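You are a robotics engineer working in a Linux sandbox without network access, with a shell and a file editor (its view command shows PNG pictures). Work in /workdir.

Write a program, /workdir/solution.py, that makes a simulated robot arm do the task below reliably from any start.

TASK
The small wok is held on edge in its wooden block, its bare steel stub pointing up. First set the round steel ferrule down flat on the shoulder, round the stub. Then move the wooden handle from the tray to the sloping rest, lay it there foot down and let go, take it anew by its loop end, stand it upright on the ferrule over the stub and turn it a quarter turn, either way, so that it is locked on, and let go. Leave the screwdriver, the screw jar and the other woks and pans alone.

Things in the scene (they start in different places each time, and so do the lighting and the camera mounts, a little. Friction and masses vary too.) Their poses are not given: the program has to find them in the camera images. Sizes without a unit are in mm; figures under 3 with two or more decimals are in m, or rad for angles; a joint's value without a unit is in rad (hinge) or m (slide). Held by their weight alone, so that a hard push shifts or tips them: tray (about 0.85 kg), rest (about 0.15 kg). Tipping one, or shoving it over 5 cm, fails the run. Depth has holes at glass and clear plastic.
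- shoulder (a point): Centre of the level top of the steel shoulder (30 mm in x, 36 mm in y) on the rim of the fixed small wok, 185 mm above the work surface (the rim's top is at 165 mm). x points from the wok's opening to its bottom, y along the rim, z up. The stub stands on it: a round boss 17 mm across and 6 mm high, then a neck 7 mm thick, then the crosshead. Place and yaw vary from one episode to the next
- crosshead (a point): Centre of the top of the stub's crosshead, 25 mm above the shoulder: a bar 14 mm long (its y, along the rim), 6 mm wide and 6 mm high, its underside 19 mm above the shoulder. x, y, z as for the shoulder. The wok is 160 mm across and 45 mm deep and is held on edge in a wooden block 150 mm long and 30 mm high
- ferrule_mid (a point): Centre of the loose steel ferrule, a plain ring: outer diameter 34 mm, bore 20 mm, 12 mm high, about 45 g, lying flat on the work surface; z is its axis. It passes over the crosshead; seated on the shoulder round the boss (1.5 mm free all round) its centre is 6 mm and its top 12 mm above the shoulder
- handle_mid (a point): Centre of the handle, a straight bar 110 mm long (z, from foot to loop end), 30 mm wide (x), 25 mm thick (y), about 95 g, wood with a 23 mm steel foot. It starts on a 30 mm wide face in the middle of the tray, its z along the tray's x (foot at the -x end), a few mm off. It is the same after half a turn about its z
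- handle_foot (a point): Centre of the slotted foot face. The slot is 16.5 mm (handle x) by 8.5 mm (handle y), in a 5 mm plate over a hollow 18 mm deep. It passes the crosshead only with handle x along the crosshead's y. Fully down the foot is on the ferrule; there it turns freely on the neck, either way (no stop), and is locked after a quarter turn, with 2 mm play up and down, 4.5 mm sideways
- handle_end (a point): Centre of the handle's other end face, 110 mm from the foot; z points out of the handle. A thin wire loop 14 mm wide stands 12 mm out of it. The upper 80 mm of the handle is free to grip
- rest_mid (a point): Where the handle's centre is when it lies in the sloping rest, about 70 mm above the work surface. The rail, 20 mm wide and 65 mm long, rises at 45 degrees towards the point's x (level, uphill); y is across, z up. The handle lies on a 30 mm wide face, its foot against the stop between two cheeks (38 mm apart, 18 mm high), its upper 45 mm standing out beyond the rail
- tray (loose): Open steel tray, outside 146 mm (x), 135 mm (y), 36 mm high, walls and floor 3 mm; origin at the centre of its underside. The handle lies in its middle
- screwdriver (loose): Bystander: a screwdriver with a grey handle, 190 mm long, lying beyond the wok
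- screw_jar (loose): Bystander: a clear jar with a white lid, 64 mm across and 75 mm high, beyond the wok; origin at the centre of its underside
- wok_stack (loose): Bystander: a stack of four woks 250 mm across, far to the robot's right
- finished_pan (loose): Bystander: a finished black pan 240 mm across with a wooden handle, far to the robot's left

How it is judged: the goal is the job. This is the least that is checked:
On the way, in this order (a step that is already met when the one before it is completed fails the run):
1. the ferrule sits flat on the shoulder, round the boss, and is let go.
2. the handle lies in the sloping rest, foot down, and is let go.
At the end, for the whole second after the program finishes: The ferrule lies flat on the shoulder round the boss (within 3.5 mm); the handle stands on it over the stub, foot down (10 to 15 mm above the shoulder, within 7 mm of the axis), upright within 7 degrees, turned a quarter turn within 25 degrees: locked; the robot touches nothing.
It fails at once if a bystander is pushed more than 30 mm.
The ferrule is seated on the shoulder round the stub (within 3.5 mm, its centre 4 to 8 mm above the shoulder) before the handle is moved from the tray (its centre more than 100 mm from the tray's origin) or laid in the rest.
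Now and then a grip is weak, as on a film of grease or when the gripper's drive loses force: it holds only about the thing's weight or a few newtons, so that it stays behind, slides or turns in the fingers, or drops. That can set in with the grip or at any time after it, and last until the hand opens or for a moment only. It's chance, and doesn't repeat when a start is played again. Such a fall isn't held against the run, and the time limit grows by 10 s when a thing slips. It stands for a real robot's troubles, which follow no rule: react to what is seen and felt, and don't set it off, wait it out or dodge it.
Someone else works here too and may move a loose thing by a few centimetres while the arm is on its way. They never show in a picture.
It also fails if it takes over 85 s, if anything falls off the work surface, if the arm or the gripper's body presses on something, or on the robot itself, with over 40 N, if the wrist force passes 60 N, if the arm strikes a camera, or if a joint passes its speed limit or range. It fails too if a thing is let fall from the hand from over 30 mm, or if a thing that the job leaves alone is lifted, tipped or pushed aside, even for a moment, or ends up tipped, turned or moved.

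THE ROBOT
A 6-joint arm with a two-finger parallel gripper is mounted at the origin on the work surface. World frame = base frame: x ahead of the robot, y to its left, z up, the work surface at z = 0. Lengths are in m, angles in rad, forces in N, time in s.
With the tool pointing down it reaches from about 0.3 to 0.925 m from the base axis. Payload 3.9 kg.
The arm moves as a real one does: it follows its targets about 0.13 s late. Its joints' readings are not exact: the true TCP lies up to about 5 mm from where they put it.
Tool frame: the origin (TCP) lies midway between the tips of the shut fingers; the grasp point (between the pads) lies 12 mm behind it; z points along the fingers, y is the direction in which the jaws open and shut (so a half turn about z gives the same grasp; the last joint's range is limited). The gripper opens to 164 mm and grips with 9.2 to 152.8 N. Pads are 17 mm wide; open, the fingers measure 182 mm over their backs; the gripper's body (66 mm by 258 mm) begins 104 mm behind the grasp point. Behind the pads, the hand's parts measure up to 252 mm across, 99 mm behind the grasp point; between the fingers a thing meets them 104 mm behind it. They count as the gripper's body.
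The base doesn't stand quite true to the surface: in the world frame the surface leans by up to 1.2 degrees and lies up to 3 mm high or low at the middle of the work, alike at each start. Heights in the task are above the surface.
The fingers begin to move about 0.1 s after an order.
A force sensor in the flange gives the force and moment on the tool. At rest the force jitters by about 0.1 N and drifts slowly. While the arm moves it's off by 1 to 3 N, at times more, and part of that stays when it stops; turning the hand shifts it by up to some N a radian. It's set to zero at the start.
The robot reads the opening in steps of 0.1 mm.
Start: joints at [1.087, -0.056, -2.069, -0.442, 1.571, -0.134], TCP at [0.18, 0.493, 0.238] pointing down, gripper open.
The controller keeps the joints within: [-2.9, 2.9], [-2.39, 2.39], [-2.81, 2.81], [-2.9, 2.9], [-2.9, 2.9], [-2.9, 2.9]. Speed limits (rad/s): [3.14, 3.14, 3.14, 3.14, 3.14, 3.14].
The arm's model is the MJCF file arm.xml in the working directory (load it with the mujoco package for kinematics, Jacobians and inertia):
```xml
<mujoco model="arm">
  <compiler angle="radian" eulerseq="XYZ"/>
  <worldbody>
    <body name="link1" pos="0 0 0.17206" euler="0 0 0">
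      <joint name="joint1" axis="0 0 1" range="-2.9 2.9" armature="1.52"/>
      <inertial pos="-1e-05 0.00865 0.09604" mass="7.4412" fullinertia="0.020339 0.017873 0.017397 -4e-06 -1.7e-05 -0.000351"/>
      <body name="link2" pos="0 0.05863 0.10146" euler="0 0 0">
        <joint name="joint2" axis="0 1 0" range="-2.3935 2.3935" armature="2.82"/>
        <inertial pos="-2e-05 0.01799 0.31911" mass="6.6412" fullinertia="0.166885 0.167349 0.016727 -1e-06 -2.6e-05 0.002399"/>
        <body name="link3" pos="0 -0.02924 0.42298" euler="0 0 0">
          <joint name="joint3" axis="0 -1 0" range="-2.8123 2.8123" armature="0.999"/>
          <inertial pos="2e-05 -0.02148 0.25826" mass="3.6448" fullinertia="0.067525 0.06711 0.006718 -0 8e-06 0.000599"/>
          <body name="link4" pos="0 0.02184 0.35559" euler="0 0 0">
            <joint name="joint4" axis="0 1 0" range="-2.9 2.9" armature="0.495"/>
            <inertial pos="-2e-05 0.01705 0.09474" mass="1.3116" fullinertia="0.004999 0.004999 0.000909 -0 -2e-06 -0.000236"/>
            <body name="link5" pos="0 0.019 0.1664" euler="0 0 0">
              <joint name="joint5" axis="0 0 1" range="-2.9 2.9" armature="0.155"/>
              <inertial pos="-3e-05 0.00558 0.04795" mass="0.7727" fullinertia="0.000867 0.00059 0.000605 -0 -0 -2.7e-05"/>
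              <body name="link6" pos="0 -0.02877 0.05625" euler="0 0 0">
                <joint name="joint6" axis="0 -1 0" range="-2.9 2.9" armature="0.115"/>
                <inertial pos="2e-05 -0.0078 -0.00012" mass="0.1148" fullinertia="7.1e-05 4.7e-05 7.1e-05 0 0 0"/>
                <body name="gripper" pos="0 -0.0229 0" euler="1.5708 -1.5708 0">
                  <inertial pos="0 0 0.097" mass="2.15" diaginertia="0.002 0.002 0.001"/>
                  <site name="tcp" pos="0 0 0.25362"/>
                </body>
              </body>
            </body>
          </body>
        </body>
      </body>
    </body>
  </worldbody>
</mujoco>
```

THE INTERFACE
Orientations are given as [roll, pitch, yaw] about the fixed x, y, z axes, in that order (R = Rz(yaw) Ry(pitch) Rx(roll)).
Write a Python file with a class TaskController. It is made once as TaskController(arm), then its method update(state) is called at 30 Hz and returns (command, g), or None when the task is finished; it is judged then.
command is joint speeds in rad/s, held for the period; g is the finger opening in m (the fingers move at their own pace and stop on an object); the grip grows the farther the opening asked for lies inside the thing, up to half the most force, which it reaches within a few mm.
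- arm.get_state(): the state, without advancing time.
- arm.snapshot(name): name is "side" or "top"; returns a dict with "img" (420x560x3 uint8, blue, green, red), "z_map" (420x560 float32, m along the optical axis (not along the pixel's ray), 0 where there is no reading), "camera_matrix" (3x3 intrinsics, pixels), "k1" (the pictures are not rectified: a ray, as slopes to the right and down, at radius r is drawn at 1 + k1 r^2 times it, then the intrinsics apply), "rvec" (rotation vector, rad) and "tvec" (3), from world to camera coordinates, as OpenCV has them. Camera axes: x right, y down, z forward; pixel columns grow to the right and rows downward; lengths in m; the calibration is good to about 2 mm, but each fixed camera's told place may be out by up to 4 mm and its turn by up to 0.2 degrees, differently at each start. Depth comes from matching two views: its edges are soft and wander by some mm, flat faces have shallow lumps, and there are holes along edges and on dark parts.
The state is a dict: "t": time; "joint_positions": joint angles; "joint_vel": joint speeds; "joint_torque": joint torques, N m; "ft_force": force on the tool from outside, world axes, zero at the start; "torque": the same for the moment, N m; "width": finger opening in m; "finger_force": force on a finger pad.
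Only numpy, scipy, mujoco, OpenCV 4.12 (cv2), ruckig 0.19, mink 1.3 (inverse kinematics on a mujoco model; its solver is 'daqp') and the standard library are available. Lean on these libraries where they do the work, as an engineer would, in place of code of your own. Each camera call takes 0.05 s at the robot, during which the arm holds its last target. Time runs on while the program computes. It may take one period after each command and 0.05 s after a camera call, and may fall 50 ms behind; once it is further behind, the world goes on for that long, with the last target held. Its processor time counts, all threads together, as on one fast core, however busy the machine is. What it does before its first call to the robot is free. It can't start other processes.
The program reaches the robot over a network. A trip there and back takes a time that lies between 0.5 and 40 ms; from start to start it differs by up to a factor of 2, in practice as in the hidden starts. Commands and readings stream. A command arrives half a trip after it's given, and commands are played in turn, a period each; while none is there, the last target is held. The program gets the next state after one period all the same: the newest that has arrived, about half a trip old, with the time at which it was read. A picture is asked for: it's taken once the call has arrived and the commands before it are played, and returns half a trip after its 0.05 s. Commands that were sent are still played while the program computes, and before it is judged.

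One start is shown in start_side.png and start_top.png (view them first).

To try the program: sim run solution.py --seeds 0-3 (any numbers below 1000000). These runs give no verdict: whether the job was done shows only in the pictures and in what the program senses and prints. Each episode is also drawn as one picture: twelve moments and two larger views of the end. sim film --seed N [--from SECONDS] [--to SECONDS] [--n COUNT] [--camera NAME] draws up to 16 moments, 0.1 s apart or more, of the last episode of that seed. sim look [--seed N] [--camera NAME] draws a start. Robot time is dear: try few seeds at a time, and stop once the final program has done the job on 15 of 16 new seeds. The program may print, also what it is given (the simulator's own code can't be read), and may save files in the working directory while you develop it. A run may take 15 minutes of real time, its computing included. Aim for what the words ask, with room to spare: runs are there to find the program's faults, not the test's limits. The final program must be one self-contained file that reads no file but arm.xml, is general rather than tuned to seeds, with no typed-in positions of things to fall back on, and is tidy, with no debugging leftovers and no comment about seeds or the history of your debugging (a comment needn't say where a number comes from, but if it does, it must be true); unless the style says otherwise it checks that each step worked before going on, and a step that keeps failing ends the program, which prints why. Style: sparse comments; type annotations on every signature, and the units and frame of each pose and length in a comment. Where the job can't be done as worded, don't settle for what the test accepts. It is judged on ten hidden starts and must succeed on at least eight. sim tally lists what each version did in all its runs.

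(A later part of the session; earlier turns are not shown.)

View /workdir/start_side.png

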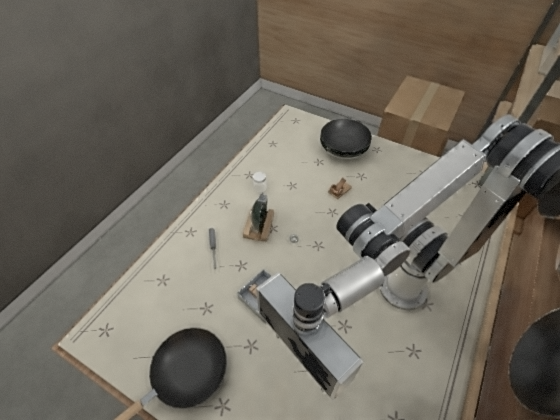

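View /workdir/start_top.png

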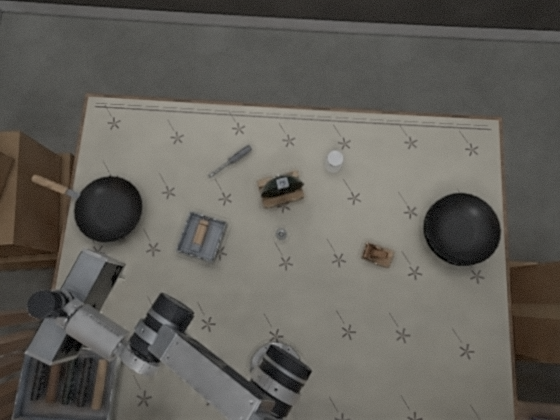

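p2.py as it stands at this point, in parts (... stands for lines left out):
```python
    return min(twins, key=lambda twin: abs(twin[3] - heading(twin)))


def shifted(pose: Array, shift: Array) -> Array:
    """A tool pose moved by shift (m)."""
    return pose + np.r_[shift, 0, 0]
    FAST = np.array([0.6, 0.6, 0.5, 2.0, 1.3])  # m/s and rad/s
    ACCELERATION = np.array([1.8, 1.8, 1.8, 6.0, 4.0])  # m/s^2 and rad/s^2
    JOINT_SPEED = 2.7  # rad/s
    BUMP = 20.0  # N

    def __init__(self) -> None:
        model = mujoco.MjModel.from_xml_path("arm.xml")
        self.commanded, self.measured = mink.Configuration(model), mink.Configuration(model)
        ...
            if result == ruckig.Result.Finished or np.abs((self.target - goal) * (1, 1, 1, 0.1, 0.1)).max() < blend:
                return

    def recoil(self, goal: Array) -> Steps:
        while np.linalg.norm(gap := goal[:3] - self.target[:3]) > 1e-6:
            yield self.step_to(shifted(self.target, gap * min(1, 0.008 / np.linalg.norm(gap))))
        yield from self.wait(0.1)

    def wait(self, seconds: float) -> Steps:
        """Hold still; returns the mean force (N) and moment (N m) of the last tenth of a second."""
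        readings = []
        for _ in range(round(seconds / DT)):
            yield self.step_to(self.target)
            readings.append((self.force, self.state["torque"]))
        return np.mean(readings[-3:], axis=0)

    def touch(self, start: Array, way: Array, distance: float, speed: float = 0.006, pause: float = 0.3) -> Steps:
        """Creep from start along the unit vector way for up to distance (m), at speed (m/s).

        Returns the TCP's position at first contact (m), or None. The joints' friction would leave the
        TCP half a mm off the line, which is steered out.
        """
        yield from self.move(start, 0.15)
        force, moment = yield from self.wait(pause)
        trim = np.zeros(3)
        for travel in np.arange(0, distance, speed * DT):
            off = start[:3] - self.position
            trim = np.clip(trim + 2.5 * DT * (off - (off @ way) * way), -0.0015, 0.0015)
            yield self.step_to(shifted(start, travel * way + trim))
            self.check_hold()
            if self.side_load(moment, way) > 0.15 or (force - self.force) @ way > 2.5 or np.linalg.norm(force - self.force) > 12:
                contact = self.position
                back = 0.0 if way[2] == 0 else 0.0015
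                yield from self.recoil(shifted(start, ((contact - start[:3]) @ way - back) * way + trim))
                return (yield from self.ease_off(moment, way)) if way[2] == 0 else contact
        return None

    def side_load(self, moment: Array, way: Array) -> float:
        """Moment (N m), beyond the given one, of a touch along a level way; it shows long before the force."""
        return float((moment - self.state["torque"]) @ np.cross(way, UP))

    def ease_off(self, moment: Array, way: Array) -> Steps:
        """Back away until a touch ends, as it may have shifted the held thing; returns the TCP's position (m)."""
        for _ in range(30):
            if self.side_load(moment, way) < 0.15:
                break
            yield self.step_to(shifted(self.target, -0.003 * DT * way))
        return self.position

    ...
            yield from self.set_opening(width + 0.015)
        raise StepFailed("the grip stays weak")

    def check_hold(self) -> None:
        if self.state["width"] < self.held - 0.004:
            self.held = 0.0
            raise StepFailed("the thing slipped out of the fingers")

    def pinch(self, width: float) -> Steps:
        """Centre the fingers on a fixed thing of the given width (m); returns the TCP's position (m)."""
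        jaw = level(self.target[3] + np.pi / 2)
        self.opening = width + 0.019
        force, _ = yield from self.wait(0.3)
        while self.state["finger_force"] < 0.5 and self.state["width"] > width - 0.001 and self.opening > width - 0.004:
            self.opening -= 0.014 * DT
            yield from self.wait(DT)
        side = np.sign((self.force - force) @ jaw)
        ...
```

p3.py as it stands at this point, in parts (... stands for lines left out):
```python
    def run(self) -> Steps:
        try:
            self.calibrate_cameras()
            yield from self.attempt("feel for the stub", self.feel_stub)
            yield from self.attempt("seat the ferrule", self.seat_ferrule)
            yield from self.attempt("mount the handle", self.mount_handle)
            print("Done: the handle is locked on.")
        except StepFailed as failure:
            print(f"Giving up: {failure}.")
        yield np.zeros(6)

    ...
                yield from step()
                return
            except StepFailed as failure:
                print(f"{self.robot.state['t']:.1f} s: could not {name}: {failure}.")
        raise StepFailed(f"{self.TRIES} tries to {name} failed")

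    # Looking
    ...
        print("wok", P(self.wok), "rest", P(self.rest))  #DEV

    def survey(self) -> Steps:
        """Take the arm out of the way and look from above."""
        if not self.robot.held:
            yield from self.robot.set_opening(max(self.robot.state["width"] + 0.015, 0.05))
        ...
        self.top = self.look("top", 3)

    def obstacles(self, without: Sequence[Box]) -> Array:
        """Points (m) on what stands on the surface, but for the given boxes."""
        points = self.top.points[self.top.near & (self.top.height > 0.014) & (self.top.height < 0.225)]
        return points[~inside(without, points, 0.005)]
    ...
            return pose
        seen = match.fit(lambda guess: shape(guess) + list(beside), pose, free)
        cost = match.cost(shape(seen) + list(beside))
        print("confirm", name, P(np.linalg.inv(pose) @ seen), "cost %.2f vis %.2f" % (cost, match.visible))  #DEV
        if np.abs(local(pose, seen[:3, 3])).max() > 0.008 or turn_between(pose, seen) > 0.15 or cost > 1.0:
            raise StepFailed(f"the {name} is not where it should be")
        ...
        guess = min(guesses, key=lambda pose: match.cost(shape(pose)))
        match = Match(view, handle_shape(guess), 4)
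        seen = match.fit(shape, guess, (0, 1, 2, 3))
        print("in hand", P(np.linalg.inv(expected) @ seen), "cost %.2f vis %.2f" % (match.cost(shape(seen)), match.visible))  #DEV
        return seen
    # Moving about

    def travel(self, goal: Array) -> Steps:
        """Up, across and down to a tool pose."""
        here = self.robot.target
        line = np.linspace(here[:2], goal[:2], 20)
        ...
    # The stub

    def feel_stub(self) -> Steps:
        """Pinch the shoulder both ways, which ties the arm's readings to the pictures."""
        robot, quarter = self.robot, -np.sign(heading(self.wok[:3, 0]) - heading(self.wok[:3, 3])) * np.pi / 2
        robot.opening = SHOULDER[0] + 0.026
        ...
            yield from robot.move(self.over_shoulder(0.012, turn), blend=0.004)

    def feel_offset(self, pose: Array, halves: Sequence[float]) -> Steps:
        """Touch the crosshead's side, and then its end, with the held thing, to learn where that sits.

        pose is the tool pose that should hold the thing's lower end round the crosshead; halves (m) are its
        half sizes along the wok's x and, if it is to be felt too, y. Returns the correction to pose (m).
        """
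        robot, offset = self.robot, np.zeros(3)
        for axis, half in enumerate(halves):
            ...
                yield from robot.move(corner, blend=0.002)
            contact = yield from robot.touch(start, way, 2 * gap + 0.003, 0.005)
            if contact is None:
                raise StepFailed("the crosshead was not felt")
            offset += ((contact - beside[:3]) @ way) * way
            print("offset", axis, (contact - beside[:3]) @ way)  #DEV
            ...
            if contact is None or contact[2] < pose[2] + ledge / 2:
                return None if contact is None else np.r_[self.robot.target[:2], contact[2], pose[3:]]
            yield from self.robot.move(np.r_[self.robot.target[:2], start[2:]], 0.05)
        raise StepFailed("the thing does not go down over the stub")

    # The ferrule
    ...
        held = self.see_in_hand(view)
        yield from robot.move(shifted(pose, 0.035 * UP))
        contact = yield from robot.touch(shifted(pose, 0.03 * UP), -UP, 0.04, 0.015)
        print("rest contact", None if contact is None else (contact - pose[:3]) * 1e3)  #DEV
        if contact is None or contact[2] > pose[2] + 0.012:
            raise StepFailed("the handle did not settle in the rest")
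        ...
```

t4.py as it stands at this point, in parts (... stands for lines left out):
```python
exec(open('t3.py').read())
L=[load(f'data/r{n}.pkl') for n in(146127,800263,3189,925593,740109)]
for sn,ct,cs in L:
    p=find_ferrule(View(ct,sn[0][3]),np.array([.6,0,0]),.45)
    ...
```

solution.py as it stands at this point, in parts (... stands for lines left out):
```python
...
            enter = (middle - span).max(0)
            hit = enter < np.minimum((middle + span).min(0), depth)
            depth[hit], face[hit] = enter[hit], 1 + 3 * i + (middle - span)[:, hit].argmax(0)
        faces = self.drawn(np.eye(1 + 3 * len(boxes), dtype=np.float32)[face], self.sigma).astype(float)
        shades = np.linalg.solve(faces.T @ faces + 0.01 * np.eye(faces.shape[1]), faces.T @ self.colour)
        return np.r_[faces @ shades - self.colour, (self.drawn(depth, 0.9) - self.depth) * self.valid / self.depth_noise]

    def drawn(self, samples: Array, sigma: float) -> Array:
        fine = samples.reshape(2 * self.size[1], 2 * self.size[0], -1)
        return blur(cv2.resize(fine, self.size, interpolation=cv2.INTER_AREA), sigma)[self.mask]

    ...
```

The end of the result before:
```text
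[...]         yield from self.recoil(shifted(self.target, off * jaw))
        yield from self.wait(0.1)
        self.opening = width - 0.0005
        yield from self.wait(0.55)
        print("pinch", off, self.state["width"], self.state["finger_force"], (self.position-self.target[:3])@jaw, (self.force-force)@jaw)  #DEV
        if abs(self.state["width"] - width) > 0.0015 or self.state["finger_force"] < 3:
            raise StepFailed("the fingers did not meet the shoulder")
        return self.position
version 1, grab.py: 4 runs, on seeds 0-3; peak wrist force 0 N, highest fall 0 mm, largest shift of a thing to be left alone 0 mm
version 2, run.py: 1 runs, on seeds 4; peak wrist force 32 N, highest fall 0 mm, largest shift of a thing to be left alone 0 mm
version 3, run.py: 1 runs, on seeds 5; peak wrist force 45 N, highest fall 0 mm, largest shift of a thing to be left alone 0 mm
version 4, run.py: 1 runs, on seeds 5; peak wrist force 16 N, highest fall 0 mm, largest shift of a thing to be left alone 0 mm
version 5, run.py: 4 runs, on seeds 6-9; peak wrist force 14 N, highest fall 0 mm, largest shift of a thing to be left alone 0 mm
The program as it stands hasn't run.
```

```bash
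cd /workdir; python - <<'E'
s=open('p1.py').read()
s=s.replace("GN,SP=.1,.5\n","")
i=s.index("        grey, red = view.grey[patch]");j=s.index("        fine = np.stack")
s=s[:i]+'''        self.colour = (view.grey / 0.05 if steel else view.red / 0.012)[patch][self.mask]  # in units of its noise
        self.sigma, self.depth_noise = (0.7, 0.02) if steel else (2.0, 0.003)  # pixels of blur, m
'''+s[j:]
i=s.index("        # The camera's depth can't");j=s.index("    def drawn")
s=s[:i]+'''        faces = self.drawn(np.eye(1 + 3 * len(boxes), dtype=np.float32)[face], self.sigma).astype(float)
        shades = np.linalg.solve(faces.T @ faces + 0.01 * np.eye(faces.shape[1]), faces.T @ self.colour)
        depth_error = (self.drawn(depth, 0.9) - self.depth) * self.valid
        return np.r_[faces @ shades - self.colour, depth_error / self.depth_noise]

'''+s[j:]
s=s.replace('''    Each face takes the colour that fits it best, so the lighting needn't be known.
''','''    Each face takes the colour that fits it best, so the lighting needn't be known. The patch reaches
    margin pixels beyond the boxes in around; floor (m) is the height of the background.
''')
s=s.replace('''        if not mask.any():
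            raise StepFailed("the thing is out of the picture")
''','''        if not mask.any():
            raise StepFailed("a thing is out of the picture")
''').replace('''        if self.visible < 0.05:
            raise StepFailed("the thing is hidden")
''','')
s=s.replace('''    return refine_wok(view, frame(centre, heading(level(yaw)) * UP))


def refine_wok(view: View, wok: Array) -> Array:
''','''    wok = frame(centre, heading(level(yaw)) * UP)
''')
s=s.replace('''        print("gain", gain.flat[score.argmax()])  #DEV\n''','').replace("blur(ring, 3.7), 0.12)","blur(ring, 3.7), 0.11)").replace("score[row, col] < 1.15","score[row, col] < 1.33")
s=s.replace('''    score = np.zeros((2 * size''','''    # A ring in height that is bluer than the surface; both must also be of about the right strength.
    score = np.zeros((2 * size''')
s=s.replace('''def rest_shape(pose: Array) -> list[Box]:
    return placed(pose, PLATE_BOXES) + placed(seat_of(pose), CRADLE_BOXES)
''','''def rest_shape(pose: Array) -> list[Box]:
    return placed(pose, PLATE_BOXES) + placed(seat_of(pose), CRADLE_BOXES)


def loaded_rest_shape(pose: Array) -> list[Box]:
    return rest_shape(pose) + handle_shape(seat_of(pose))
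''')
i=s.index("def find_rest(")
s=s[:i]+'''def find_rest(view: View, wok: Array, may_be_loaded: bool = False) -> tuple[Array, bool]:
    """Pose of the rest, and whether the handle lies in it."""
    shapes = (rest_shape, loaded_rest_shape) if may_be_loaded else (rest_shape,)
    best, least = None, 1.0
    for blob in blobs(view.wood & (view.height > 0.048) & (view.height < 0.13), 12):
        points = view.points[blob]
        middle = points.mean(0) * (1, 1, 0)
        if np.ptp(points[:, :2], axis=0).max() > 0.14 or np.linalg.norm(middle[:2] - wok[:2, 3]) < 0.09:
            continue
        guesses = [frame(middle - 0.008 * level(yaw), yaw * UP) for yaw in np.arange(16) * np.pi / 8]
        wide = Match(view, shapes[-1](guesses[0]) + shapes[-1](guesses[4]) + shapes[-1](guesses[10]), 4)
        if wide.visible < 0.5:
            continue
        for shape in shapes:
            rest = wide.fit(shape, min(guesses, key=lambda guess: wide.cost(shape(guess))), (0, 1, 5))
            match = Match(view, shapes[-1](rest), 5)
            rest = match.fit(shape, rest, (0, 1, 5))
            cost = match.cost(shape(rest))
            print("rest cost", shape.__name__, cost, P(rest))  #DEV
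            if cost < least:
                best, least = (rest, shape is loaded_rest_shape), cost
    if best is None:
        raise StepFailed("the rest is not to be seen")
    return best


def find_handle(view: View, wok: Array, rest: Array) -> Array:
    """Pose of the handle where it lies or leans outside the rest, on either face; its x is made level."""
    mask = view.wood & (view.height > 0.015) & (view.height < 0.14)
    block = placed(wok, [((0, 0, 0.015 - SHOULDER_Z), (0.055, 0.075, 0.1))])
    mask[mask] = ~inside(rest_shape(rest) + block, view.points[mask], 0.007)
    best, least = None, 1.3
    for blob in blobs(mask, 50):
        points = view.points[blob].astype(float)
        middle = points.mean(0)
        _, spread, axes = np.linalg.svd(points - middle, full_matrices=False)
        if not 0.016 < spread[0] / np.sqrt(len(points)) < 0.034:
            continue
        axis = axes[0] if abs(axes[0, 2]) > 0.15 else level(heading(axes[0]))
        guesses = [handle_frame(middle, heading(end), np.arcsin(end[2])) @ frame((0, -0.011, -0.0115), roll * UP)
                   for end in (axis, -axis) for roll in (0, np.pi / 2)]
        match = Match(view, handle_shape(guesses[0]) + handle_shape(guesses[2]), 3, floor=0.002)
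        if match.visible < 0.5:
            continue
        for guess in guesses:
            pose = match.fit(lambda moved: handle_shape(moved) + rest_shape(rest)[:1], guess, range(5))
            cost = match.cost(handle_shape(pose) + rest_shape(rest)[:1])
            print("handle cost", cost, P(pose))  #DEV
            if cost < least:
                best, least = pose, cost
    if best is None:
        raise StepFailed("the handle is not to be seen")
    centre, axis = best[:3, 3], best[:3, 2]
    if centre[2] < 0.021:
        return handle_frame(np.r_[centre[:2], LYING_Z], heading(axis), 0)
    return handle_frame(centre, heading(axis), np.arcsin(axis[2]))
'''
s=s.replace('''REST_Z = ''','''LYING_Z = 0.014  # m, centre of a handle lying in the tray or on the surface, to within 1.5 mm
REST_Z = ''',1)
s=s.replace('Box = tuple[Array, Sequence[float]]  # centre (m, frame of the thing), half sizes (m)','Box = tuple[Array, Sequence[float]]  # 4x4 pose and half sizes (m)')
s=s.replace("# Shapes for the camera fits; m, in","# Shapes as (centre, half sizes); m, in")
s=s.replace('''def placed(pose: Array, boxes: Sequence[Box]) -> list[Box]:
    """Boxes as (4x4 pose in the parent frame, half sizes in m)."""''','''def placed(pose: Array, boxes: Sequence[tuple]) -> list[Box]:
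    """Boxes from (centre, half sizes), given in m in the frame of the pose."""''')
open('p1.py','w').write(s)

s=open('p2.py').read()
i=s.index('def handy');j=s.index('def shifted')
s=s[:i]+'''def handy(tool: Array, yaw: float | None = None) -> Array:
    """Tool pose for a 4x4 pose or its twin half a turn round: the nearer to yaw (rad), within the wrist's range."""
    twins = [tool_pose(tool @ frame((0, 0, 0), turn * UP)) for turn in (0, np.pi)]
    twins = [twin for twin in twins if abs(twin[3] - heading(twin)) < 2.3]
    return min(twins, key=lambda twin: abs(twin[3] - (heading(twin) if yaw is None else yaw)))


'''+s[j:]
i=s.index('    def wait(');j=s.index('    def side_load')
s=s[:i]+'''    def wait(self, seconds: float) -> Steps:
        """Brake and hold still; returns the mean force (N) and moment (N m) of the last tenth of a second."""
        readings = []
        self.path.control_interface = ruckig.ControlInterface.Velocity
        while len(readings) < round(seconds / DT) or np.abs(self.path.current_velocity).max() > 1e-6:
            self.planner.update(self.path, self.sample)
            self.sample.pass_to_input(self.path)
            yield self.follow(self.target)
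            readings.append((self.force, self.state["torque"]))
        self.path.control_interface = ruckig.ControlInterface.Position
        return np.mean(readings[-3:], axis=0)

    def touch(self, start: Array, way: Array, distance: float, speed: float) -> Steps:
        """Creep from start along the unit vector way for up to distance (m), at speed (m/s).

        Returns the TCP's position at contact (m), or None. The joints' friction would leave the TCP
        half a mm off the line, which is steered out.
        """
        yield from self.move(start, 0.15)
        force, moment = yield from self.wait(0.3)
        trim = np.zeros(3)
        for travel in np.arange(0, distance, speed * DT):
            off = start[:3] - self.position
            trim = np.clip(trim + 2.5 * DT * (off - (off @ way) * way), -0.0015, 0.0015)
            yield self.step_to(shifted(start, travel * way + trim))
            self.check_hold()
            push = force - self.force
            if self.side_load(moment, way) > self.LIGHT or push @ way > 2.5 or np.linalg.norm(push) > 12:
                contact, sideways = self.position, abs(way[2]) < 0.5
                back = 0.0 if sideways else 0.0015
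                yield from self.recoil(shifted(start, ((contact - start[:3]) @ way - back) * way + trim))
                return (yield from self.ease_off(moment, way)) if sideways else contact
        return None

'''+s[j:]
s=s.replace("self.side_load(moment, way) < 0.15","self.side_load(moment, way) < self.LIGHT").replace("-0.003 * DT * way","-0.004 * DT * way")
s=s.replace("    BUMP = 20.0  # N\n","    BUMP = 20.0  # N\n    LIGHT = 0.15  # N m at the flange, about 0.5 N sideways at the fingers\n")
s=s.replace('''    def recoil(self, goal: Array) -> Steps:
''','''    def recoil(self, goal: Array) -> Steps:
        """Go to a nearby tool pose at once."""
''')
i=s.index('    def grip(');j=s.index('    def check_hold')
s=s[:i]+'''    def grip(self, *widths: float) -> Steps:
        """Grip a thing of one of the given widths (m) firmly; a grip that lacks force is made anew."""
        for _ in range(3):
            yield from self.set_opening(min(widths) - 0.009)
            yield from self.wait(0.1)
            print("grip", self.state["width"], self.state["finger_force"])  #DEV
            if np.abs(np.subtract(widths, self.state["width"])).min() > 0.0035:
                raise StepFailed("the fingers did not close on the thing")
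            if self.state["finger_force"] > 30:
                self.held = self.state["width"]
                return
            yield from self.set_opening(max(widths) + 0.015)
        raise StepFailed("the grip stays weak")

'''+s[j:]
s=s.replace('''    def pinch(self, width: float) -> Steps:
        """Centre the fingers on a fixed thing of the given width (m); returns the TCP's position (m)."""''','''    def pinch(self, width: float, speed: float) -> Steps:
        """Close at speed (m/s) and centre the fingers on a fixed thing of that width (m); returns the TCP (m)."""''')
s=s.replace("width + 0.019","width + 0.024").replace("self.opening -= 0.014 * DT","self.opening -= speed * DT").replace("self.opening > width - 0.004","self.opening > width - 0.005")
open('p2.py','w').write(s)
E
cat > p3.py <<'E'


class TaskController:
    TRIES = 6
    TIP_GAP = 0.0025  # m, from the fingertips down to the underside of the gripped ferrule
    END_GRIP = 0.030  # m, from the handle's loop end down to the grasp point
    OPEN = 0.058  # m, finger opening round the ferrule or the handle

    def __init__(self, arm: Any) -> None:
        cv2.setNumThreads(1)
        self.arm, self.robot, self.steps = arm, Robot(), self.run()
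        self.cameras: dict[str, Camera] = {}
        self.top: View | None = None  # the latest view from above
        self.wok = self.rest = self.handle = np.eye(4)  # poses of the shoulder, the rest and the loose handle
        self.grasp = np.eye(4)  # the tool's pose in the frame of the held handle
        self.park = np.zeros(5)  # tool pose that leaves the top camera's view free
        self.spot = np.zeros(5)  # tool pose at which the ferrule was first taken: a free spot
        self.tried = 0  # failed tries of the current step
        self.laid = False  # whether the handle has lain in the rest
        self.turned = False  # whether the handle on the stub has had its quarter turn

    def update(self, state: dict) -> tuple[Array, float] | None:
        self.robot.state = state
        try:
            return next(self.steps), self.robot.opening
        except StopIteration:
            return None

    def run(self) -> Steps:
        try:
            yield from self.attempt("find the wok and the rest", self.first_look)
            yield from self.attempt("feel for the stub", self.feel_stub)
            yield from self.attempt("seat the ferrule", self.seat_ferrule)
            yield from self.attempt("mount the handle", self.mount_handle)
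            print("Done: the ferrule is seated and the handle is locked on.")
        except StepFailed as failure:
            print(f"Giving up: {failure}.")

    def attempt(self, name: str, step: Callable[[], Steps]) -> Steps:
        for self.tried in range(self.TRIES):
            try:
                yield from step()
                return
            except StepFailed as failure:
                print(f"{self.robot.state['t']:.1f} s: could not {name}: {failure}.")
            yield from self.robot.wait(DT)
        raise StepFailed(f"{self.TRIES} tries to {name} failed")

    # Looking

    def shots(self, name: str, count: int) -> list[dict]:
        return [self.arm.snapshot(name) for _ in range(count)]

    def look(self, name: str) -> Steps:
        yield from self.robot.wait(0.25)
        return View(self.cameras[name], self.shots(name, 3))

    def first_look(self) -> Steps:
        shots = {name: self.shots(name, 3) for name in ("top", "side")}
        top, side = Camera(shots["top"]), Camera(shots["side"])
        self.robot.start(table_frame((top.plane + side.plane) / 2))
        self.cameras, self.top = {"top": top, "side": side}, View(top, shots["top"])
        self.wok = find_wok(self.top)
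        self.rest, _ = find_rest(self.top, self.wok)
        middle = np.r_[(self.wok[:2, 3] + self.rest[:2, 3]) / 2, 0]
        motion = misalignment(View(side, shots["side"]), self.top, middle)
        side.correct(motion)
        self.robot.recalibrate((local(motion, middle) - middle) / 2)  # the two cameras are trusted alike
        self.park = self.robot.target
        print("wok", P(self.wok), "rest", P(self.rest), local(motion, middle) - middle)  #DEV
        yield from self.robot.wait(DT)

    def survey(self) -> Steps:
        """Take the arm out of the way and look from above."""
        if not self.robot.held:
            yield from self.robot.set_opening(max(self.robot.state["width"] + 0.01, 0.045))
        if np.linalg.norm(self.robot.target - self.park) > 0.01:
            yield from self.robot.move(shifted(self.robot.target, 0.07 * UP), blend=0.015)
            yield from self.travel(self.park)
        self.top = yield from self.look("top")

    def obstacles(self, without: Sequence[Box]) -> Array:
        """Points (m) on what stands on the surface, but for the given boxes."""
        points = self.top.points[self.top.near & (self.top.height > 0.014) & (self.top.height < 0.225)]
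        return points[~inside(without, points, 0.006)]

    def still_there(self, view: View, shape: Callable[[Array], list[Box]], pose: Array, free: Sequence[int],
                    tolerance: float, beside: Sequence[Box] = ()) -> bool:
        """False if the view shows that a thing is no longer within tolerance (m) of its pose."""
        match = Match(view, shape(pose), 4)
        if match.visible < 0.5:
            print("hidden", shape.__name__, match.visible)  #DEV
            return True
        seen = match.fit(lambda guess: shape(guess) + list(beside), pose, free)
        cost = match.cost(shape(seen) + list(beside))
        print("confirm", shape.__name__, P(np.linalg.inv(pose) @ seen), "cost %.2f vis %.2f" % (cost, match.visible))  #DEV
        doubt = max(np.abs(local(pose, seen[:3, 3])).max() / tolerance, turn_between(pose, seen) / 0.17, cost / 0.95)
        return doubt < 1 + 0.2 * self.tried

    def see_in_hand(self, view: View) -> tuple[Array, bool]:
        """The grasp as the view has it, and whether the handle has slid or swung between the pads."""
        tool = tool_frame(np.r_[self.robot.position, self.robot.target[3:]])
        expected, fingers = tool @ np.linalg.inv(self.grasp), finger_shape(tool, self.robot.held)
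        pivot = frame(local(expected, tool[:3, 3] - PAD * tool[:3, 2]))
        guesses = [expected @ pivot @ frame((0, 0, 0), (swing, 0, 0)) @ np.linalg.inv(pivot) @ frame((0, 0, -slide))
                   for swing in np.radians((0, -15, 15, -30, 30, -45, 45, -65, 65)) for slide in (0, 0.018, -0.015)]

        def shape(pose: Array) -> list[Box]:
            return handle_shape(pose) + fingers

        wide = Match(view, [box for guess in guesses for box in handle_shape(guess)], 2)
        fits = [Match(view, handle_shape(guess), 4).fit(shape, guess, (0, 1, 2, 3))
                for guess in [expected] + sorted(guesses[1:], key=lambda pose: wide.cost(shape(pose)))[:2]]
        seen = min(fits, key=lambda pose: wide.cost(shape(pose)) - 0.02 * (pose is fits[0]))
        change = np.linalg.inv(expected) @ seen
        print("in hand", P(change), [round(wide.cost(shape(f)), 3) for f in fits], wide.visible)  #DEV
        change[0, 3] = 0  # the jaws centre the handle
        moved = np.abs(change[:3, 3]).max() > 0.010 or turn_between(expected, seen) > 0.22
        return np.linalg.inv(change) @ self.grasp, bool(moved)

    def showing(self, pose: Array) -> Array:
        """A tool pose, turned if need be so that the hand's body doesn't hide the fingers from the side."""
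        end_on = heading(self.cameras["side"].pose[:3, 3] - pose[:3]) - np.pi / 2
        off = (pose[3] - end_on + np.pi / 2) % np.pi - np.pi / 2
        return np.r_[pose[:3], pose[3] - off + np.copysign(max(abs(off), np.radians(50)), off), pose[4]]

    # Moving about

    def travel(self, goal: Array) -> Steps:
        """Up, across and down to a tool pose."""
        here, cruise = self.robot.target, 0.17  # m
        if np.linalg.norm(np.linspace(here[:2], goal[:2], 30) - self.wok[:2, 3], axis=1).min() < 0.14:
            hanging = 0.08 if 0 < self.robot.held < HANDLE_WIDTH + 0.0005 else 0.0  # m below the TCP
            cruise = SHOULDER_Z + STUB_HEIGHT + 0.025 + hanging
        cruise = max(cruise, goal[2])
        if here[2] < cruise - 0.005:
            yield from self.robot.move(np.r_[here[:2], cruise, here[3:]], blend=0.015)
        yield from self.robot.move(np.r_[goal[:2], cruise, goal[3:]], blend=0.015)
        yield from self.robot.move(goal)

    def over_shoulder(self, height: float, across: bool = False) -> Array:
        """Tool pose on the stub's axis, height (m) above the shoulder, with the jaws along or across the rim."""
        yaw = heading(self.wok[:3, 0])
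        return np.r_[self.wok[:3, 3] + height * UP, yaw + across * np.pi / 2, 0]

    # The stub

    def feel_stub(self) -> Steps:
        """Pinch the shoulder both ways, which ties the arm's readings to the pictures."""
        robot = self.robot
        robot.opening = 0.072
        if self.tried:
            yield from robot.wait(0.4)
        yield from self.travel(self.over_shoulder(0.05, across=True))
        # The arm yields far less outwards than sideways, so the first pinch is the slower.
        for across, width, speed in ((True, SHOULDER[0], 0.016), (False, SHOULDER[1], 0.026)):
            pose = self.over_shoulder(-0.009, across)
            yield from robot.move(pose, 0.15)
            felt = yield from robot.pinch(width, speed)
            jaw = level(pose[3] + np.pi / 2)
            robot.recalibrate(((felt - self.wok[:3, 3]) @ jaw) * jaw)
            yield from robot.set_opening(0.072 if across else self.OPEN)

    def feel_offset(self, pose: Array, halves: Sequence[float]) -> Steps:
        """Touch the crosshead's side, and then its end, with the held thing, to learn where that sits.

        pose is the tool pose that should hold the thing's lower end round the crosshead; halves (m) are its
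        half sizes along the wok's x and, if it is to be felt too, y. Returns the correction to pose (m).
        """
        robot, offset = self.robot, np.zeros(3)
        for axis, half in enumerate(halves):
            way, gap = self.wok[:3, axis], (0.008, 0.0035)[axis]
            beside = shifted(pose, offset - (half + CROSSHEAD[axis] / 2) * way)
            start = shifted(beside, -gap * way)
            if axis == 0:
                yield from robot.move(shifted(start, 0.014 * UP), blend=0.002)
                if (yield from robot.touch(shifted(start, 0.011 * UP), -UP, 0.011, 0.012)) is not None:
                    raise StepFailed("the thing sits wrongly in the fingers")
            else:
                corner = shifted(start, -(halves[0] + CROSSHEAD[0] / 2 + 0.003) * self.wok[:3, 0])
                yield from robot.move(corner, blend=0.002)
            contact = yield from robot.touch(start, way, 2 * gap + 0.002, 0.007)
            if contact is None:
                raise StepFailed("the crosshead was not felt")
            offset += ((contact - beside[:3]) @ way) * way
            print("offset", axis, (contact - beside[:3]) @ way)  #DEV
            yield from robot.move(shifted(robot.target, -0.002 * way), blend=0.001)
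        yield from robot.move(shifted(robot.target, 0.016 * UP), blend=0.002)
        return offset

    def lower_on_stub(self, pose: Array, height: float, ledge: float) -> Steps:
        """Lower the held thing from height (m) above a tool pose until it stands; returns the tool pose there.

        If it stops more than ledge (m) too high it has caught on the stub, and is tried a little to the side.
        """
        robot = self.robot
        yield from robot.move(shifted(pose, (height + 0.005) * UP), blend=0.002)
        for nudge in ((0, 0), (0, -1), (0, 1), (-1, 0), (1, 0)):
            start = shifted(pose, self.wok[:3, :2] @ nudge * 0.0012 + height * UP)
            contact = yield from robot.touch(start, -UP, height + 0.007, 0.009)
            print("lower", nudge, None if contact is None else (contact - pose[:3]) * 1e3)  #DEV
            if contact is None:
                raise StepFailed("the thing slides in the fingers")
            if contact[2] < pose[2] + ledge:
                return np.r_[robot.target[:2], contact[2], pose[3:]]
            height = contact[2] - pose[2] + 0.003
        raise StepFailed("the thing does not go down over the stub")

    # The ferrule

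    def seat_ferrule(self) -> Steps:
        robot = self.robot
        if robot.held:
            yield from self.travel(shifted(self.spot, 0.02 * UP))
            yield from robot.touch(shifted(self.spot, 0.015 * UP), -UP, 0.018, 0.009)
            yield from robot.set_opening(self.OPEN)
        if self.tried:
            yield from self.survey()
        try:
            place = find_ferrule(self.top, self.wok[:3, 3], 0.5)
        except StepFailed:
            if not self.tried:
                raise
            yield from self.travel(self.over_shoulder(0.05))  # it may have dropped over the stub
        else:
            yield from self.pick_ferrule(place)
            yield from self.place_ferrule()
            if (yield from self.ferrule_is_down()):
                return
        yield from self.centre_ferrule()
        if not (yield from self.ferrule_is_down()):
            raise StepFailed("the ferrule does not lie flat on the shoulder")

    def ferrule_grasp(self, place: Array) -> Array:
        """Tool pose with the fingertips on the surface round the ferrule at place (m)."""
        yaw = heading(self.wok[:3, 0])
        yaws = [self.showing(np.r_[place, yaw, 0])[3], *(yaw + np.radians((0, -25, 25, -50, 50, -75, 75)))]
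        poses = [np.r_[place + PAD_WIDTH / 2 * np.sin(abs(tilt)) * UP, each, tilt]
                 for tilt in np.radians((0, -25, 25, -40, 40)) for each in yaws]
        return clearest(poses, self.OPEN, self.obstacles(placed(frame(place), [((0, 0, 0), (0.017,) * 3)])))

    def pick_ferrule(self, place: Array) -> Steps:
        robot = self.robot
        robot.opening = self.OPEN
        for _ in range(3):
            pose = self.ferrule_grasp(place)
            hover = shifted(pose, 0.11 * UP)
            yield from robot.move(hover) if np.abs(robot.target - hover).max() < 0.07 else self.travel(hover)
            view = yield from self.look("side")
            try:
                seen = find_ferrule(view, place, 0.07)
            except StepFailed:
                if not self.tried:
                    raise
                break  # hidden from the side, but it has just been seen from above
            print("ferrule", place, seen - place, pose)  #DEV
            if np.linalg.norm(seen - place) < 0.006:
                break
            place = seen
        else:
            raise StepFailed("the ferrule keeps moving")
        yield from robot.move(shifted(pose, 0.02 * UP), blend=0.003)
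        contact = yield from robot.touch(shifted(pose, 0.01 * UP), -UP, 0.022, 0.009)
        if contact is None or contact[2] > pose[2] + 0.009:
            raise StepFailed("the surface was not felt round the ferrule")
        print("table", contact - pose[:3])  #DEV
        robot.recalibrate((contact[2] - pose[2]) * UP)
        pose = shifted(pose, self.TIP_GAP * UP)
        yield from robot.move(pose, 0.05)
        yield from robot.grip(FERRULE_WIDTH - 0.001)
        if not self.spot.any():
            self.spot = pose

    def place_ferrule(self) -> Steps:
        robot = self.robot
        seat = self.over_shoulder(robot.position[2]) + (0, 0, 0, 0, robot.target[4])
        yield from self.travel(shifted(seat, 0.048 * UP - 0.028 * self.wok[:3, 0]))
        offset = yield from self.feel_offset(shifted(seat, 0.016 * UP), [FERRULE_WIDTH / 2])
        down = yield from self.lower_on_stub(shifted(seat, offset), STUB_HEIGHT + 0.003, 0.0025)
        yield from robot.move(down, 0.02)
        yield from robot.set_opening(0.044)

    def ferrule_is_down(self) -> Steps:
        """Whether the fingers can close just above where the seated ferrule's top should be."""
        robot = self.robot
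        yield from robot.move(self.over_shoulder(FERRULE_HEIGHT + 0.002), 0.15)
        yield from robot.wait(0.1)
        yield from robot.set_opening(0.026)
        down = robot.state["width"] < 0.029
        print("ferrule down", down, robot.state["width"])  #DEV
        robot.opening = self.OPEN
        yield from robot.wait(0.1 if down else 0.4)
        return down

    def centre_ferrule(self) -> Steps:
        """Nudge a ferrule that has caught on the boss to the middle, both ways, so that it drops."""
        robot = self.robot
        yield from robot.set_opening(self.OPEN)
        for across in (True, False):
            yield from robot.move(self.over_shoulder(0.005, across), 0.08)
            yield from robot.wait(0.2)
            yield from robot.set_opening(FERRULE_WIDTH - 0.002)
            yield from robot.wait(0.2)
            there = robot.state["finger_force"] > 2
            print("centre", robot.state["width"], robot.state["finger_force"])  #DEV
            yield from robot.set_opening(self.OPEN)
            if not there:
                raise StepFailed("the ferrule is neither on the surface nor round the stub")

    # The handle

    def mount_handle(self) -> Steps:
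        if self.robot.held:
            yield from self.stand_handle()
            ready = self.laid
        else:
            if self.tried:
                yield from self.survey()
                if self.handle_is_on_stub():
                    yield from self.retake_on_stub()
                    yield from self.lock_handle()
                    return
            self.rest, ready = find_rest(self.top, self.wok, may_be_loaded=self.tried > 0)
            self.handle = seat_of(self.rest) if ready else find_handle(self.top, self.wok, self.rest)
        if not ready:
            yield from self.pick_handle()
            if self.on_narrow_faces():
                yield from self.stand_handle()
                yield from self.pick_handle()
            yield from self.lay_in_rest()
        yield from self.take_by_end()
        yield from self.insert_handle()
        yield from self.lock_handle()

    def on_narrow_faces(self) -> bool:
        """Whether the jaws span the handle's thickness, as after a fall on to its side."""
        return self.robot.held < (HANDLE_WIDTH + HANDLE_THICKNESS) / 2 - 0.0005

    def handle_is_on_stub(self) -> bool:
        points = local(self.wok, self.top.points[self.top.wood])
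        return np.sum((np.hypot(points[:, 0], points[:, 1]) < 0.025) & (points[:, 2] > 0.08)) > 20

    def take_handle(self, pose: Array, *widths: float) -> Steps:
        """Grip the handle at the tool pose."""
        yield from self.robot.move(pose, 0.06)
        yield from self.robot.grip(*widths)
        self.grasp = np.linalg.inv(self.handle) @ tool_frame(np.r_[self.robot.position, pose[3:]])
        self.grasp[0, 3] = 0  # the jaws centre the handle

    def pick_handle(self) -> Steps:
        """Grip the handle's middle, leaning towards its loop end so that the hand is upright at the rest."""
        robot, poses = self.robot, []
        robot.opening = self.OPEN
        lying = handle_frame(LYING_Z * UP, 0, 0)
        for tilt in np.radians((45, 30, 15, 0, -20)):
            tip = np.array([-PAD * np.sin(tilt), 0, 0.008 + PAD_WIDTH / 2 * abs(np.sin(tilt)), 0, tilt])
            for turn in (0, np.pi):
                tool = self.handle @ frame((0, 0, 0), turn * UP) @ np.linalg.inv(lying) @ tool_frame(tip)
                if tool[2, 2] < -0.65:
                    poses.append(handy(tool))
        pose = clearest(poses, self.OPEN, self.obstacles(handle_shape(self.handle)))
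        print("pick", P(self.handle), pose)  #DEV
        yield from self.travel(shifted(pose, 0.075 * UP))
        if not self.still_there((yield from self.look("side")), handle_shape, self.handle, (0, 2, 4), 0.007):
            raise StepFailed("the handle has been moved")
        yield from robot.move(shifted(pose, 0.01 * UP), 0.2, blend=0.004)
        yield from self.take_handle(pose, HANDLE_WIDTH, HANDLE_THICKNESS)

    def holding_at(self, handles: Sequence[Array]) -> list[Array]:
        """Tool poses that hold the handle in the given poses and that the wrist can reach, the nearest first."""
        poses = [tool_pose(handle @ self.grasp) for handle in handles if (handle @ self.grasp)[2, 2] < -0.3]
        poses = [pose for pose in poses if abs(pose[3] - heading(pose)) < 2.7]
        if not poses:
            raise StepFailed("the wrist cannot turn the handle that way")
        return sorted(poses, key=lambda pose: abs(pose[3] - self.robot.target[3]))

    def lay_in_rest(self) -> Steps:
        robot = self.robot
        for _ in range(3):
            seat = seat_of(self.rest)
            pose = min(self.holding_at([seat, seat @ frame((0, 0, 0), np.pi * UP)]), key=lambda each: abs(each[4]))
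            yield from self.travel(shifted(pose, 0.08 * UP))
            view = yield from self.look("side")
            if self.see_in_hand(view)[1]:
                raise StepFailed("the handle has shifted in the fingers")
            if self.still_there(view, rest_shape, self.rest, (0, 1, 5), 0.007):
                break
            yield from self.survey()
            self.rest, _ = find_rest(self.top, self.wok)
        else:
            raise StepFailed("the rest keeps moving")
        for nudge in (0, 0.004, -0.004):  # m; a foot that lands on a cheek stops about 25 mm too high
            start = shifted(pose, 0.033 * UP + nudge * self.rest[:3, 1])
            contact = yield from robot.touch(start, -UP, 0.043, 0.02)
            print("rest contact", None if contact is None else (contact - pose[:3]) * 1e3)  #DEV
            if contact is None or contact[2] < pose[2] + 0.015:
                break
        else:
            raise StepFailed("the handle does not go down into the rest")
        if contact is None and not self.still_there((yield from self.look("side")), loaded_rest_shape, self.rest,
                                                    (0, 1, 5), 0.010):
            raise StepFailed("the rest was not felt")
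        yield from robot.set_opening(self.OPEN)
        self.handle = seat

    def stand_handle(self) -> Steps:
        """Stand the held handle on the free spot and let go, so that it can be gripped afresh."""
        robot = self.robot
        centre = np.r_[self.spot[:2], HANDLE_LENGTH / 2]
        handles = [handle_frame(centre, yaw, np.pi / 2) for yaw in np.arange(12) * np.pi / 6]
        obstacles = self.obstacles(handle_shape(self.handle))
        yield from self.travel(self.showing(np.r_[centre[:2], 0.19, heading(centre), robot.target[4]]))
        for _ in range(3):  # in a weak grip the handle swings on as the hand tilts
            self.grasp, moved = self.see_in_hand((yield from self.look("side")))
            poses = self.holding_at(handles)
            pose = clearest([each for each in poses if np.allclose(self.showing(each), each)] + poses, self.OPEN, obstacles)
            still = abs(pose[4] - robot.target[4]) < 0.15
            yield from robot.move(np.r_[pose[:2], robot.target[2], pose[3:]])
            if still and not moved:
                break
        self.handle = tool_frame(pose) @ np.linalg.inv(self.grasp)
        if self.on_narrow_faces():
            self.handle = self.handle @ frame((0, 0, 0), np.pi / 2 * UP)
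        yield from robot.move(shifted(pose, 0.025 * UP), blend=0.003)
        contact = yield from robot.touch(shifted(pose, 0.015 * UP), -UP, 0.025, 0.011)
        print("stand", None if contact is None else (contact - pose[:3]) * 1e3, pose)  #DEV
        yield from robot.set_opening(self.OPEN)

    def reach_for_end(self) -> Steps:
        """Bring the open fingers in line with the handle, off its loop end; returns the tool pose for the grip."""
        robot, axis = self.robot, self.handle[:3, 2]
        robot.opening = self.OPEN
        # The tool's z runs down the handle and its jaws across the handle's width.
        tool = self.handle @ frame((0, 0, HANDLE_LENGTH / 2 - self.END_GRIP - PAD), np.pi * level(np.pi / 4))
        pose = handy(tool, robot.target[3])
        clear = shifted(pose, 0.068 * axis)
        if np.linalg.norm((robot.target - pose)[:4] * (1, 1, 1, 0.2)) < 0.05:
            yield from robot.move(shifted(robot.target, 0.04 * UP), blend=0.025)
            yield from robot.move(clear)
        else:
            yield from self.travel(clear)
        return pose

    def take_by_end(self) -> Steps:
        pose = yield from self.reach_for_end()
        view = yield from self.look("side")
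        if not self.still_there(view, handle_shape, self.handle, (0, 1, 2, 3), 0.010, rest_shape(self.rest)):
            raise StepFailed("the handle is not where it was let go")
        self.laid = True
        yield from self.robot.move(shifted(pose, 0.01 * self.handle[:3, 2]), 0.2, blend=0.004)
        yield from self.take_handle(pose, HANDLE_WIDTH)

    def on_stub(self, turn: float) -> Array:
        """Pose of the handle standing on the ferrule, turned (rad) from where its slot passes the crosshead."""
        centre = self.wok[:3, 3] + (FERRULE_HEIGHT + HANDLE_LENGTH / 2) * UP
        return handle_frame(centre, heading(self.wok[:3, 0]) + turn, np.pi / 2)

    def insert_handle(self) -> Steps:
        robot, self.turned = self.robot, False
        seat = min(self.holding_at([self.on_stub(0), self.on_stub(np.pi)]), key=lambda pose: abs(pose[3] - heading(pose)))
        yield from robot.move(shifted(robot.target, 0.04 * UP), 0.2, blend=0.015)
        yield from self.travel(self.showing(shifted(seat, 0.06 * UP - 0.0235 * self.wok[:3, 0])))
        if self.see_in_hand((yield from self.look("side")))[1]:
            raise StepFailed("the handle has shifted in the fingers")
        offset = yield from self.feel_offset(shifted(seat, 0.007 * UP), [HANDLE_THICKNESS / 2, HANDLE_WIDTH / 2])
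        self.grasp[1, 3] += offset @ (tool_frame(seat) @ np.linalg.inv(self.grasp))[:3, 1]
        down = yield from self.lower_on_stub(shifted(seat, offset), STUB_HEIGHT - FERRULE_HEIGHT + 0.005, 0.007)
        yield from robot.move(shifted(down, 0.0007 * UP), 0.02)

    def retake_on_stub(self) -> Steps:
        self.handle = self.on_stub(self.turned * np.pi / 2)
        pose = yield from self.reach_for_end()
        yield from self.take_handle(pose, HANDLE_WIDTH)
        yield from self.robot.move(shifted(pose, 0.0007 * UP), 0.02)

    def lock_handle(self) -> Steps:
        """Turn the handle a quarter turn, check that the crosshead holds it down, and let go."""
        robot = self.robot
        if not self.turned:
            start = robot.target
            angle = np.copysign(np.pi / 2, heading(start) - start[3])
            axis = (tool_frame(start) @ np.linalg.inv(self.grasp))[:3, 3]
            for part in (1 - np.cos(np.linspace(0, np.pi, 40))) / 2:
                lever = Rotation.from_rotvec(part * angle * UP).apply(start[:3] - axis)
                yield robot.step_to(np.r_[axis + lever, start[3] + part * angle, start[4]])
            self.turned = True
        pose = robot.target
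        for again in (True, False):
            caught = yield from robot.touch(pose, UP, 0.006, 0.006)
            print("pull", None if caught is None else (caught - pose[:3]) * 1e3)  #DEV
            yield from robot.move(pose, 0.02)
            yield from robot.wait(0.1)
            yield from robot.set_opening(self.OPEN)
            if caught is not None:
                yield from robot.move(shifted(pose, 0.08 * UP))
                yield from robot.wait(0.2)
                return
            if again:  # a weak grip slides up a locked handle
                yield from robot.grip(HANDLE_WIDTH)
        self.turned = False
        raise StepFailed("the handle lifts off the stub")
E
sed -i 's/^PAD = 0.012.*/&\nPAD_WIDTH = 0.017  # m/' p1.py
sh mk.sh; cat > t3.py <<'E'
import sys
exec(open('p1.py').read()+open('p2.py').read()+open('p3.py').read())
import pickle,glob,time,builtins
cv2.setNumThreads(1)
np.set_printoptions(precision=1,suppress=True)
def P(T): return '%s%s'%((T[:3,3]*1e3).round(1),Rotation.from_matrix(T[:3,:3]).as_euler('xyz',degrees=True).round(1))
class O:pass
def load(f):
    sn=pickle.load(open(f,'rb'))[1]
    ct,cs=Camera(sn[0][3]),Camera(sn[1][3]);t=View(ct,sn[0][3]);s=View(cs,sn[1][3]);w=find_wok(t);r=find_rest(t,w)[0]
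    cs.correct(misalignment(s,t,(w[:3,3]+r[:3,3])*(.5,.5,0)));return sn,ct,cs,w,r
def ctl(x):
    c=TaskController.__new__(TaskController);c.robot=O();c.robot.position=x[4]['pos'];c.robot.target=x[2];c.robot.held=x[4]['held'];c.tried=0
    for k in('grasp','wok','rest','handle'):setattr(c,k,x[4][k].copy())
    return c
E
cat > t4.py <<'E'
exec(open('t3.py').read())
L=[load(f'data/r{n}.pkl') for n in(146127,800263,3189)]
for sn,ct,cs,w,r in L:
    t=time.time();print(P(find_handle(View(ct,sn[0][3]),w,r)),time.time()-t)
    print(find_rest(View(cs,sn[5][3]),w,True)[1])
    for i in(4,6):
        t=time.time();ctl(sn[i]).see_in_hand(View(cs,sn[i][3]));print(round(time.time()-t,2))
        for sw,sl in((20,0),(-35,.01),(0,-.015),(0,.015)):
            c=ctl(sn[i]);g=c.grasp;pv=frame((g@frame((0,0,-PAD)))[:3,3]);D=pv@frame((0,0,sl),(np.radians(sw),0,0))@np.linalg.inv(pv)
            c.grasp=D@g;g2,m=c.see_in_hand(View(cs,sn[i][3]));print('   >>',sw,sl,m,P(g@np.linalg.inv(g2)))
    pr=print;print=lambda *a:None
    res=[]
    for d in(.012,.02,.04):
      for a in np.arange(6)*np.pi/3:
        S=frame(d*level(a));c=ctl(sn[3]);h=handle_frame(np.r_[c.handle[:2,3],.014],heading(c.handle[:3,2]),0)
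        res.append((int(c.still_there(View(cs,sn[3][3]),handle_shape,S@h,(0,2,4),.007)),int(c.still_there(View(cs,sn[4][3]),rest_shape,S@r,(0,1,5),.007))))
    print=pr;print('missed moves',np.array(res).T)
E
OMP_NUM_THREADS=1 python t4.py | awk '/^in hand/{l=$0;next} /^   >>/{print;next} /^0\.[0-9]+$/{print l,$0;next} {print}'
```

```text
rest cost rest_shape 0.26326441375686455 [ 375.  -256.4    0. ][   0.    0. -131.]
ecc 0.9232481016788251
rest cost rest_shape 0.2987673009300114 [ 424.5 -327.6    0. ][   0.     0.  -102.1]
ecc 0.9182114415165485
rest cost rest_shape 0.30908193847711957 [ 434.4 -299.3    0. ][   0.     0.  -125.3]
ecc 0.9103442021631557
handle cost 0.5230030875152756 [406.1 292.   12.6][  82.3    0.  -113.5]
handle cost 0.6622011600704669 [404.9 292.6  11.9][ -0.5 -82.5 -24.2]
handle cost 0.3525308463623905 [391.  298.9  14.6][93.9  0.  66. ]
handle cost 0.5050519372699915 [391.1 299.1  14. ][179.9 -86.8 -23.9]
[391.  298.9  14. ][90.  0. 66.] 0.15044474601745605
rest cost rest_shape 1.3937406204110316 [ 376.1 -257.6    0. ][   0.     0.  -133.4]
rest cost loaded_rest_shape 0.5086052318960508 [ 373.8 -256.5    0. ][   0.    0. -129.]
True
in hand [ 2.  -1.7 -1. ][-6.5  0.  -0. ] [1.169, 1.14, 1.25] 0.7001845018450185 0.14
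   >> 20 0 False [ 0.  -0.7 -1.8][-8.2  0.  -0. ]
   >> -35 0.01 True [ 0.  -1.9 -0.7][-5.3  0.   0. ]
   >> 0 -0.015 True [0.  0.8 0.2][-6.5  0.  -0. ]
   >> 0 0.015 True [ 0.  -2.6 -1.3][-6.9  0.  -0. ]
in hand [-1.1 -0.7 -1. ][3.8 0.  0. ] [0.962, 1.019, 1.009] 0.882035466461064 0.19
   >> 20 0 True [-0.  -2.7  3.9][2.4 0.  0. ]
   >> -35 0.01 True [ 0.  -0.6  0.5][2.7 0.  0. ]
   >> 0 -0.015 True [-0.   1.1 -1.9][ 2.3  0.  -0. ]
   >> 0 0.015 True [0.  0.2 0. ][ 1.6  0.  -0. ]
missed moves [[0 0 0 0 0 0 0 0 0 0 0 0 0 0 0 0 0 0]
 [0 0 0 0 0 0 0 0 0 0 0 0 0 0 0 0 0 0]]
handle cost 0.6764126446163342 [486.2 310.7  12.7][ 82.    0.1 -95.4]
handle cost 0.7165397152398176 [491.5 310.1  12.5][  0.7 -81.9  -6.1]
handle cost 0.42164582313300414 [473.  311.8  15.1][93.  -0.  83.6]
handle cost 0.5168771434008251 [472.6 311.8  15. ][-179.7  -86.7   -6.5]
[473.  311.8  14. ][90.   0.  83.6] 0.2255105972290039
rest cost rest_shape 1.4329313876617722 [ 428.8 -334.9    0. ][   0.     0.  -104.8]
rest cost loaded_rest_shape 0.5027533067479153 [ 426.5 -331.3    0. ][   0.    0. -103.]
True
in hand [ 2.7 -0.3  5.2][-0.6  0.   0. ] [1.495, 1.486, 1.483] 0.850422195416164 0.15
   >> 20 0 True [-0.   1.7  5.3][-1.5  0.  -0. ]
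   >> -35 0.01 True [ 0.  -0.2  4.2][-2.7  0.  -0. ]
   >> 0 -0.015 True [-0.  -3.6  4.4][-1.2  0.   0. ]
   >> 0 0.015 True [ 0.  -1.4  3.7][-3.1  0.   0. ]
in hand [ 0.7 -1.1  1. ][ 4.1  0.  -0. ] [0.821, 0.938, 0.89] 0.9044730856709629 0.13
   >> 20 0 True [ 0.  -4.4 -1.7][ 2.8  0.  -0. ]
   >> -35 0.01 True [-0.  -2.2  0.3][3.7 0.  0. ]
   >> 0 -0.015 True [ 0.  -1.3  0.7][ 3.1  0.  -0. ]
   >> 0 0.015 True [-0.  -1.1  1. ][ 4.1  0.  -0. ]
missed moves [[0 0 0 0 0 0 0 0 0 0 0 0 0 0 0 0 0 0]
 [0 0 0 0 0 0 0 0 0 0 0 0 0 0 0 0 0 0]]
handle cost 0.6579128577784181 [426.9 319.3  15.4][ 87.8  -0.  -71.6]
handle cost 0.815533376256104 [423.4 319.6  15. ][  0.3 -85.5  18.8]
handle cost 0.5041307250249265 [408.3 313.2  16. ][ 88.1  -0.  107.8]
handle cost 0.6328492378098959 [407.7 313.7  15.2][  -0.   -88.4 -161.5]
[408.3 313.2  14. ][ 90.    0.  107.8] 0.1375594139099121
rest cost rest_shape 1.3439511219387046 [ 435.9 -305.7    0. ][   0.     0.  -127.6]
rest cost loaded_rest_shape 0.48352650715428813 [ 433.  -301.3    0. ][   0.     0.  -127.7]
True
in hand [-0.3 -0.2  2.7][ 1.5  0.  -0. ] [1.039, 1.06, 1.055] 0.7427466150870407 0.13
   >> 20 0 True [-0.   0.1  3.1][ 3.3  0.  -0. ]
   >> -35 0.01 True [-0.  -1.8  1.8][4.6 0.  0. ]
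   >> 0 -0.015 True [-0.  -2.4  2.9][ 3.3  0.  -0. ]
   >> 0 0.015 True [ 0.  -3.7  3.1][ 3.  0. -0.]
in hand [-1.9  6.1 -2.1][-1.7  0.  -0. ] [1.029, 1.173, 1.112] 0.867624810892587 0.17
   >> 20 0 True [-0.   6.   0.2][-2.3  0.  -0. ]
   >> -35 0.01 True [ 0.   7.1 -1.7][-1.7  0.  -0. ]
   >> 0 -0.015 True [-0.   5.8 -2.3][-1.1  0.  -0. ]
   >> 0 0.015 True [0.  6.4 0.1][-1.9  0.   0. ]
missed moves [[0 0 0 0 0 0 0 0 0 0 0 0 0 0 0 0 0 0]
 [0 0 0 0 0 0 0 0 0 0 0 0 0 0 0 0 0 0]]
```

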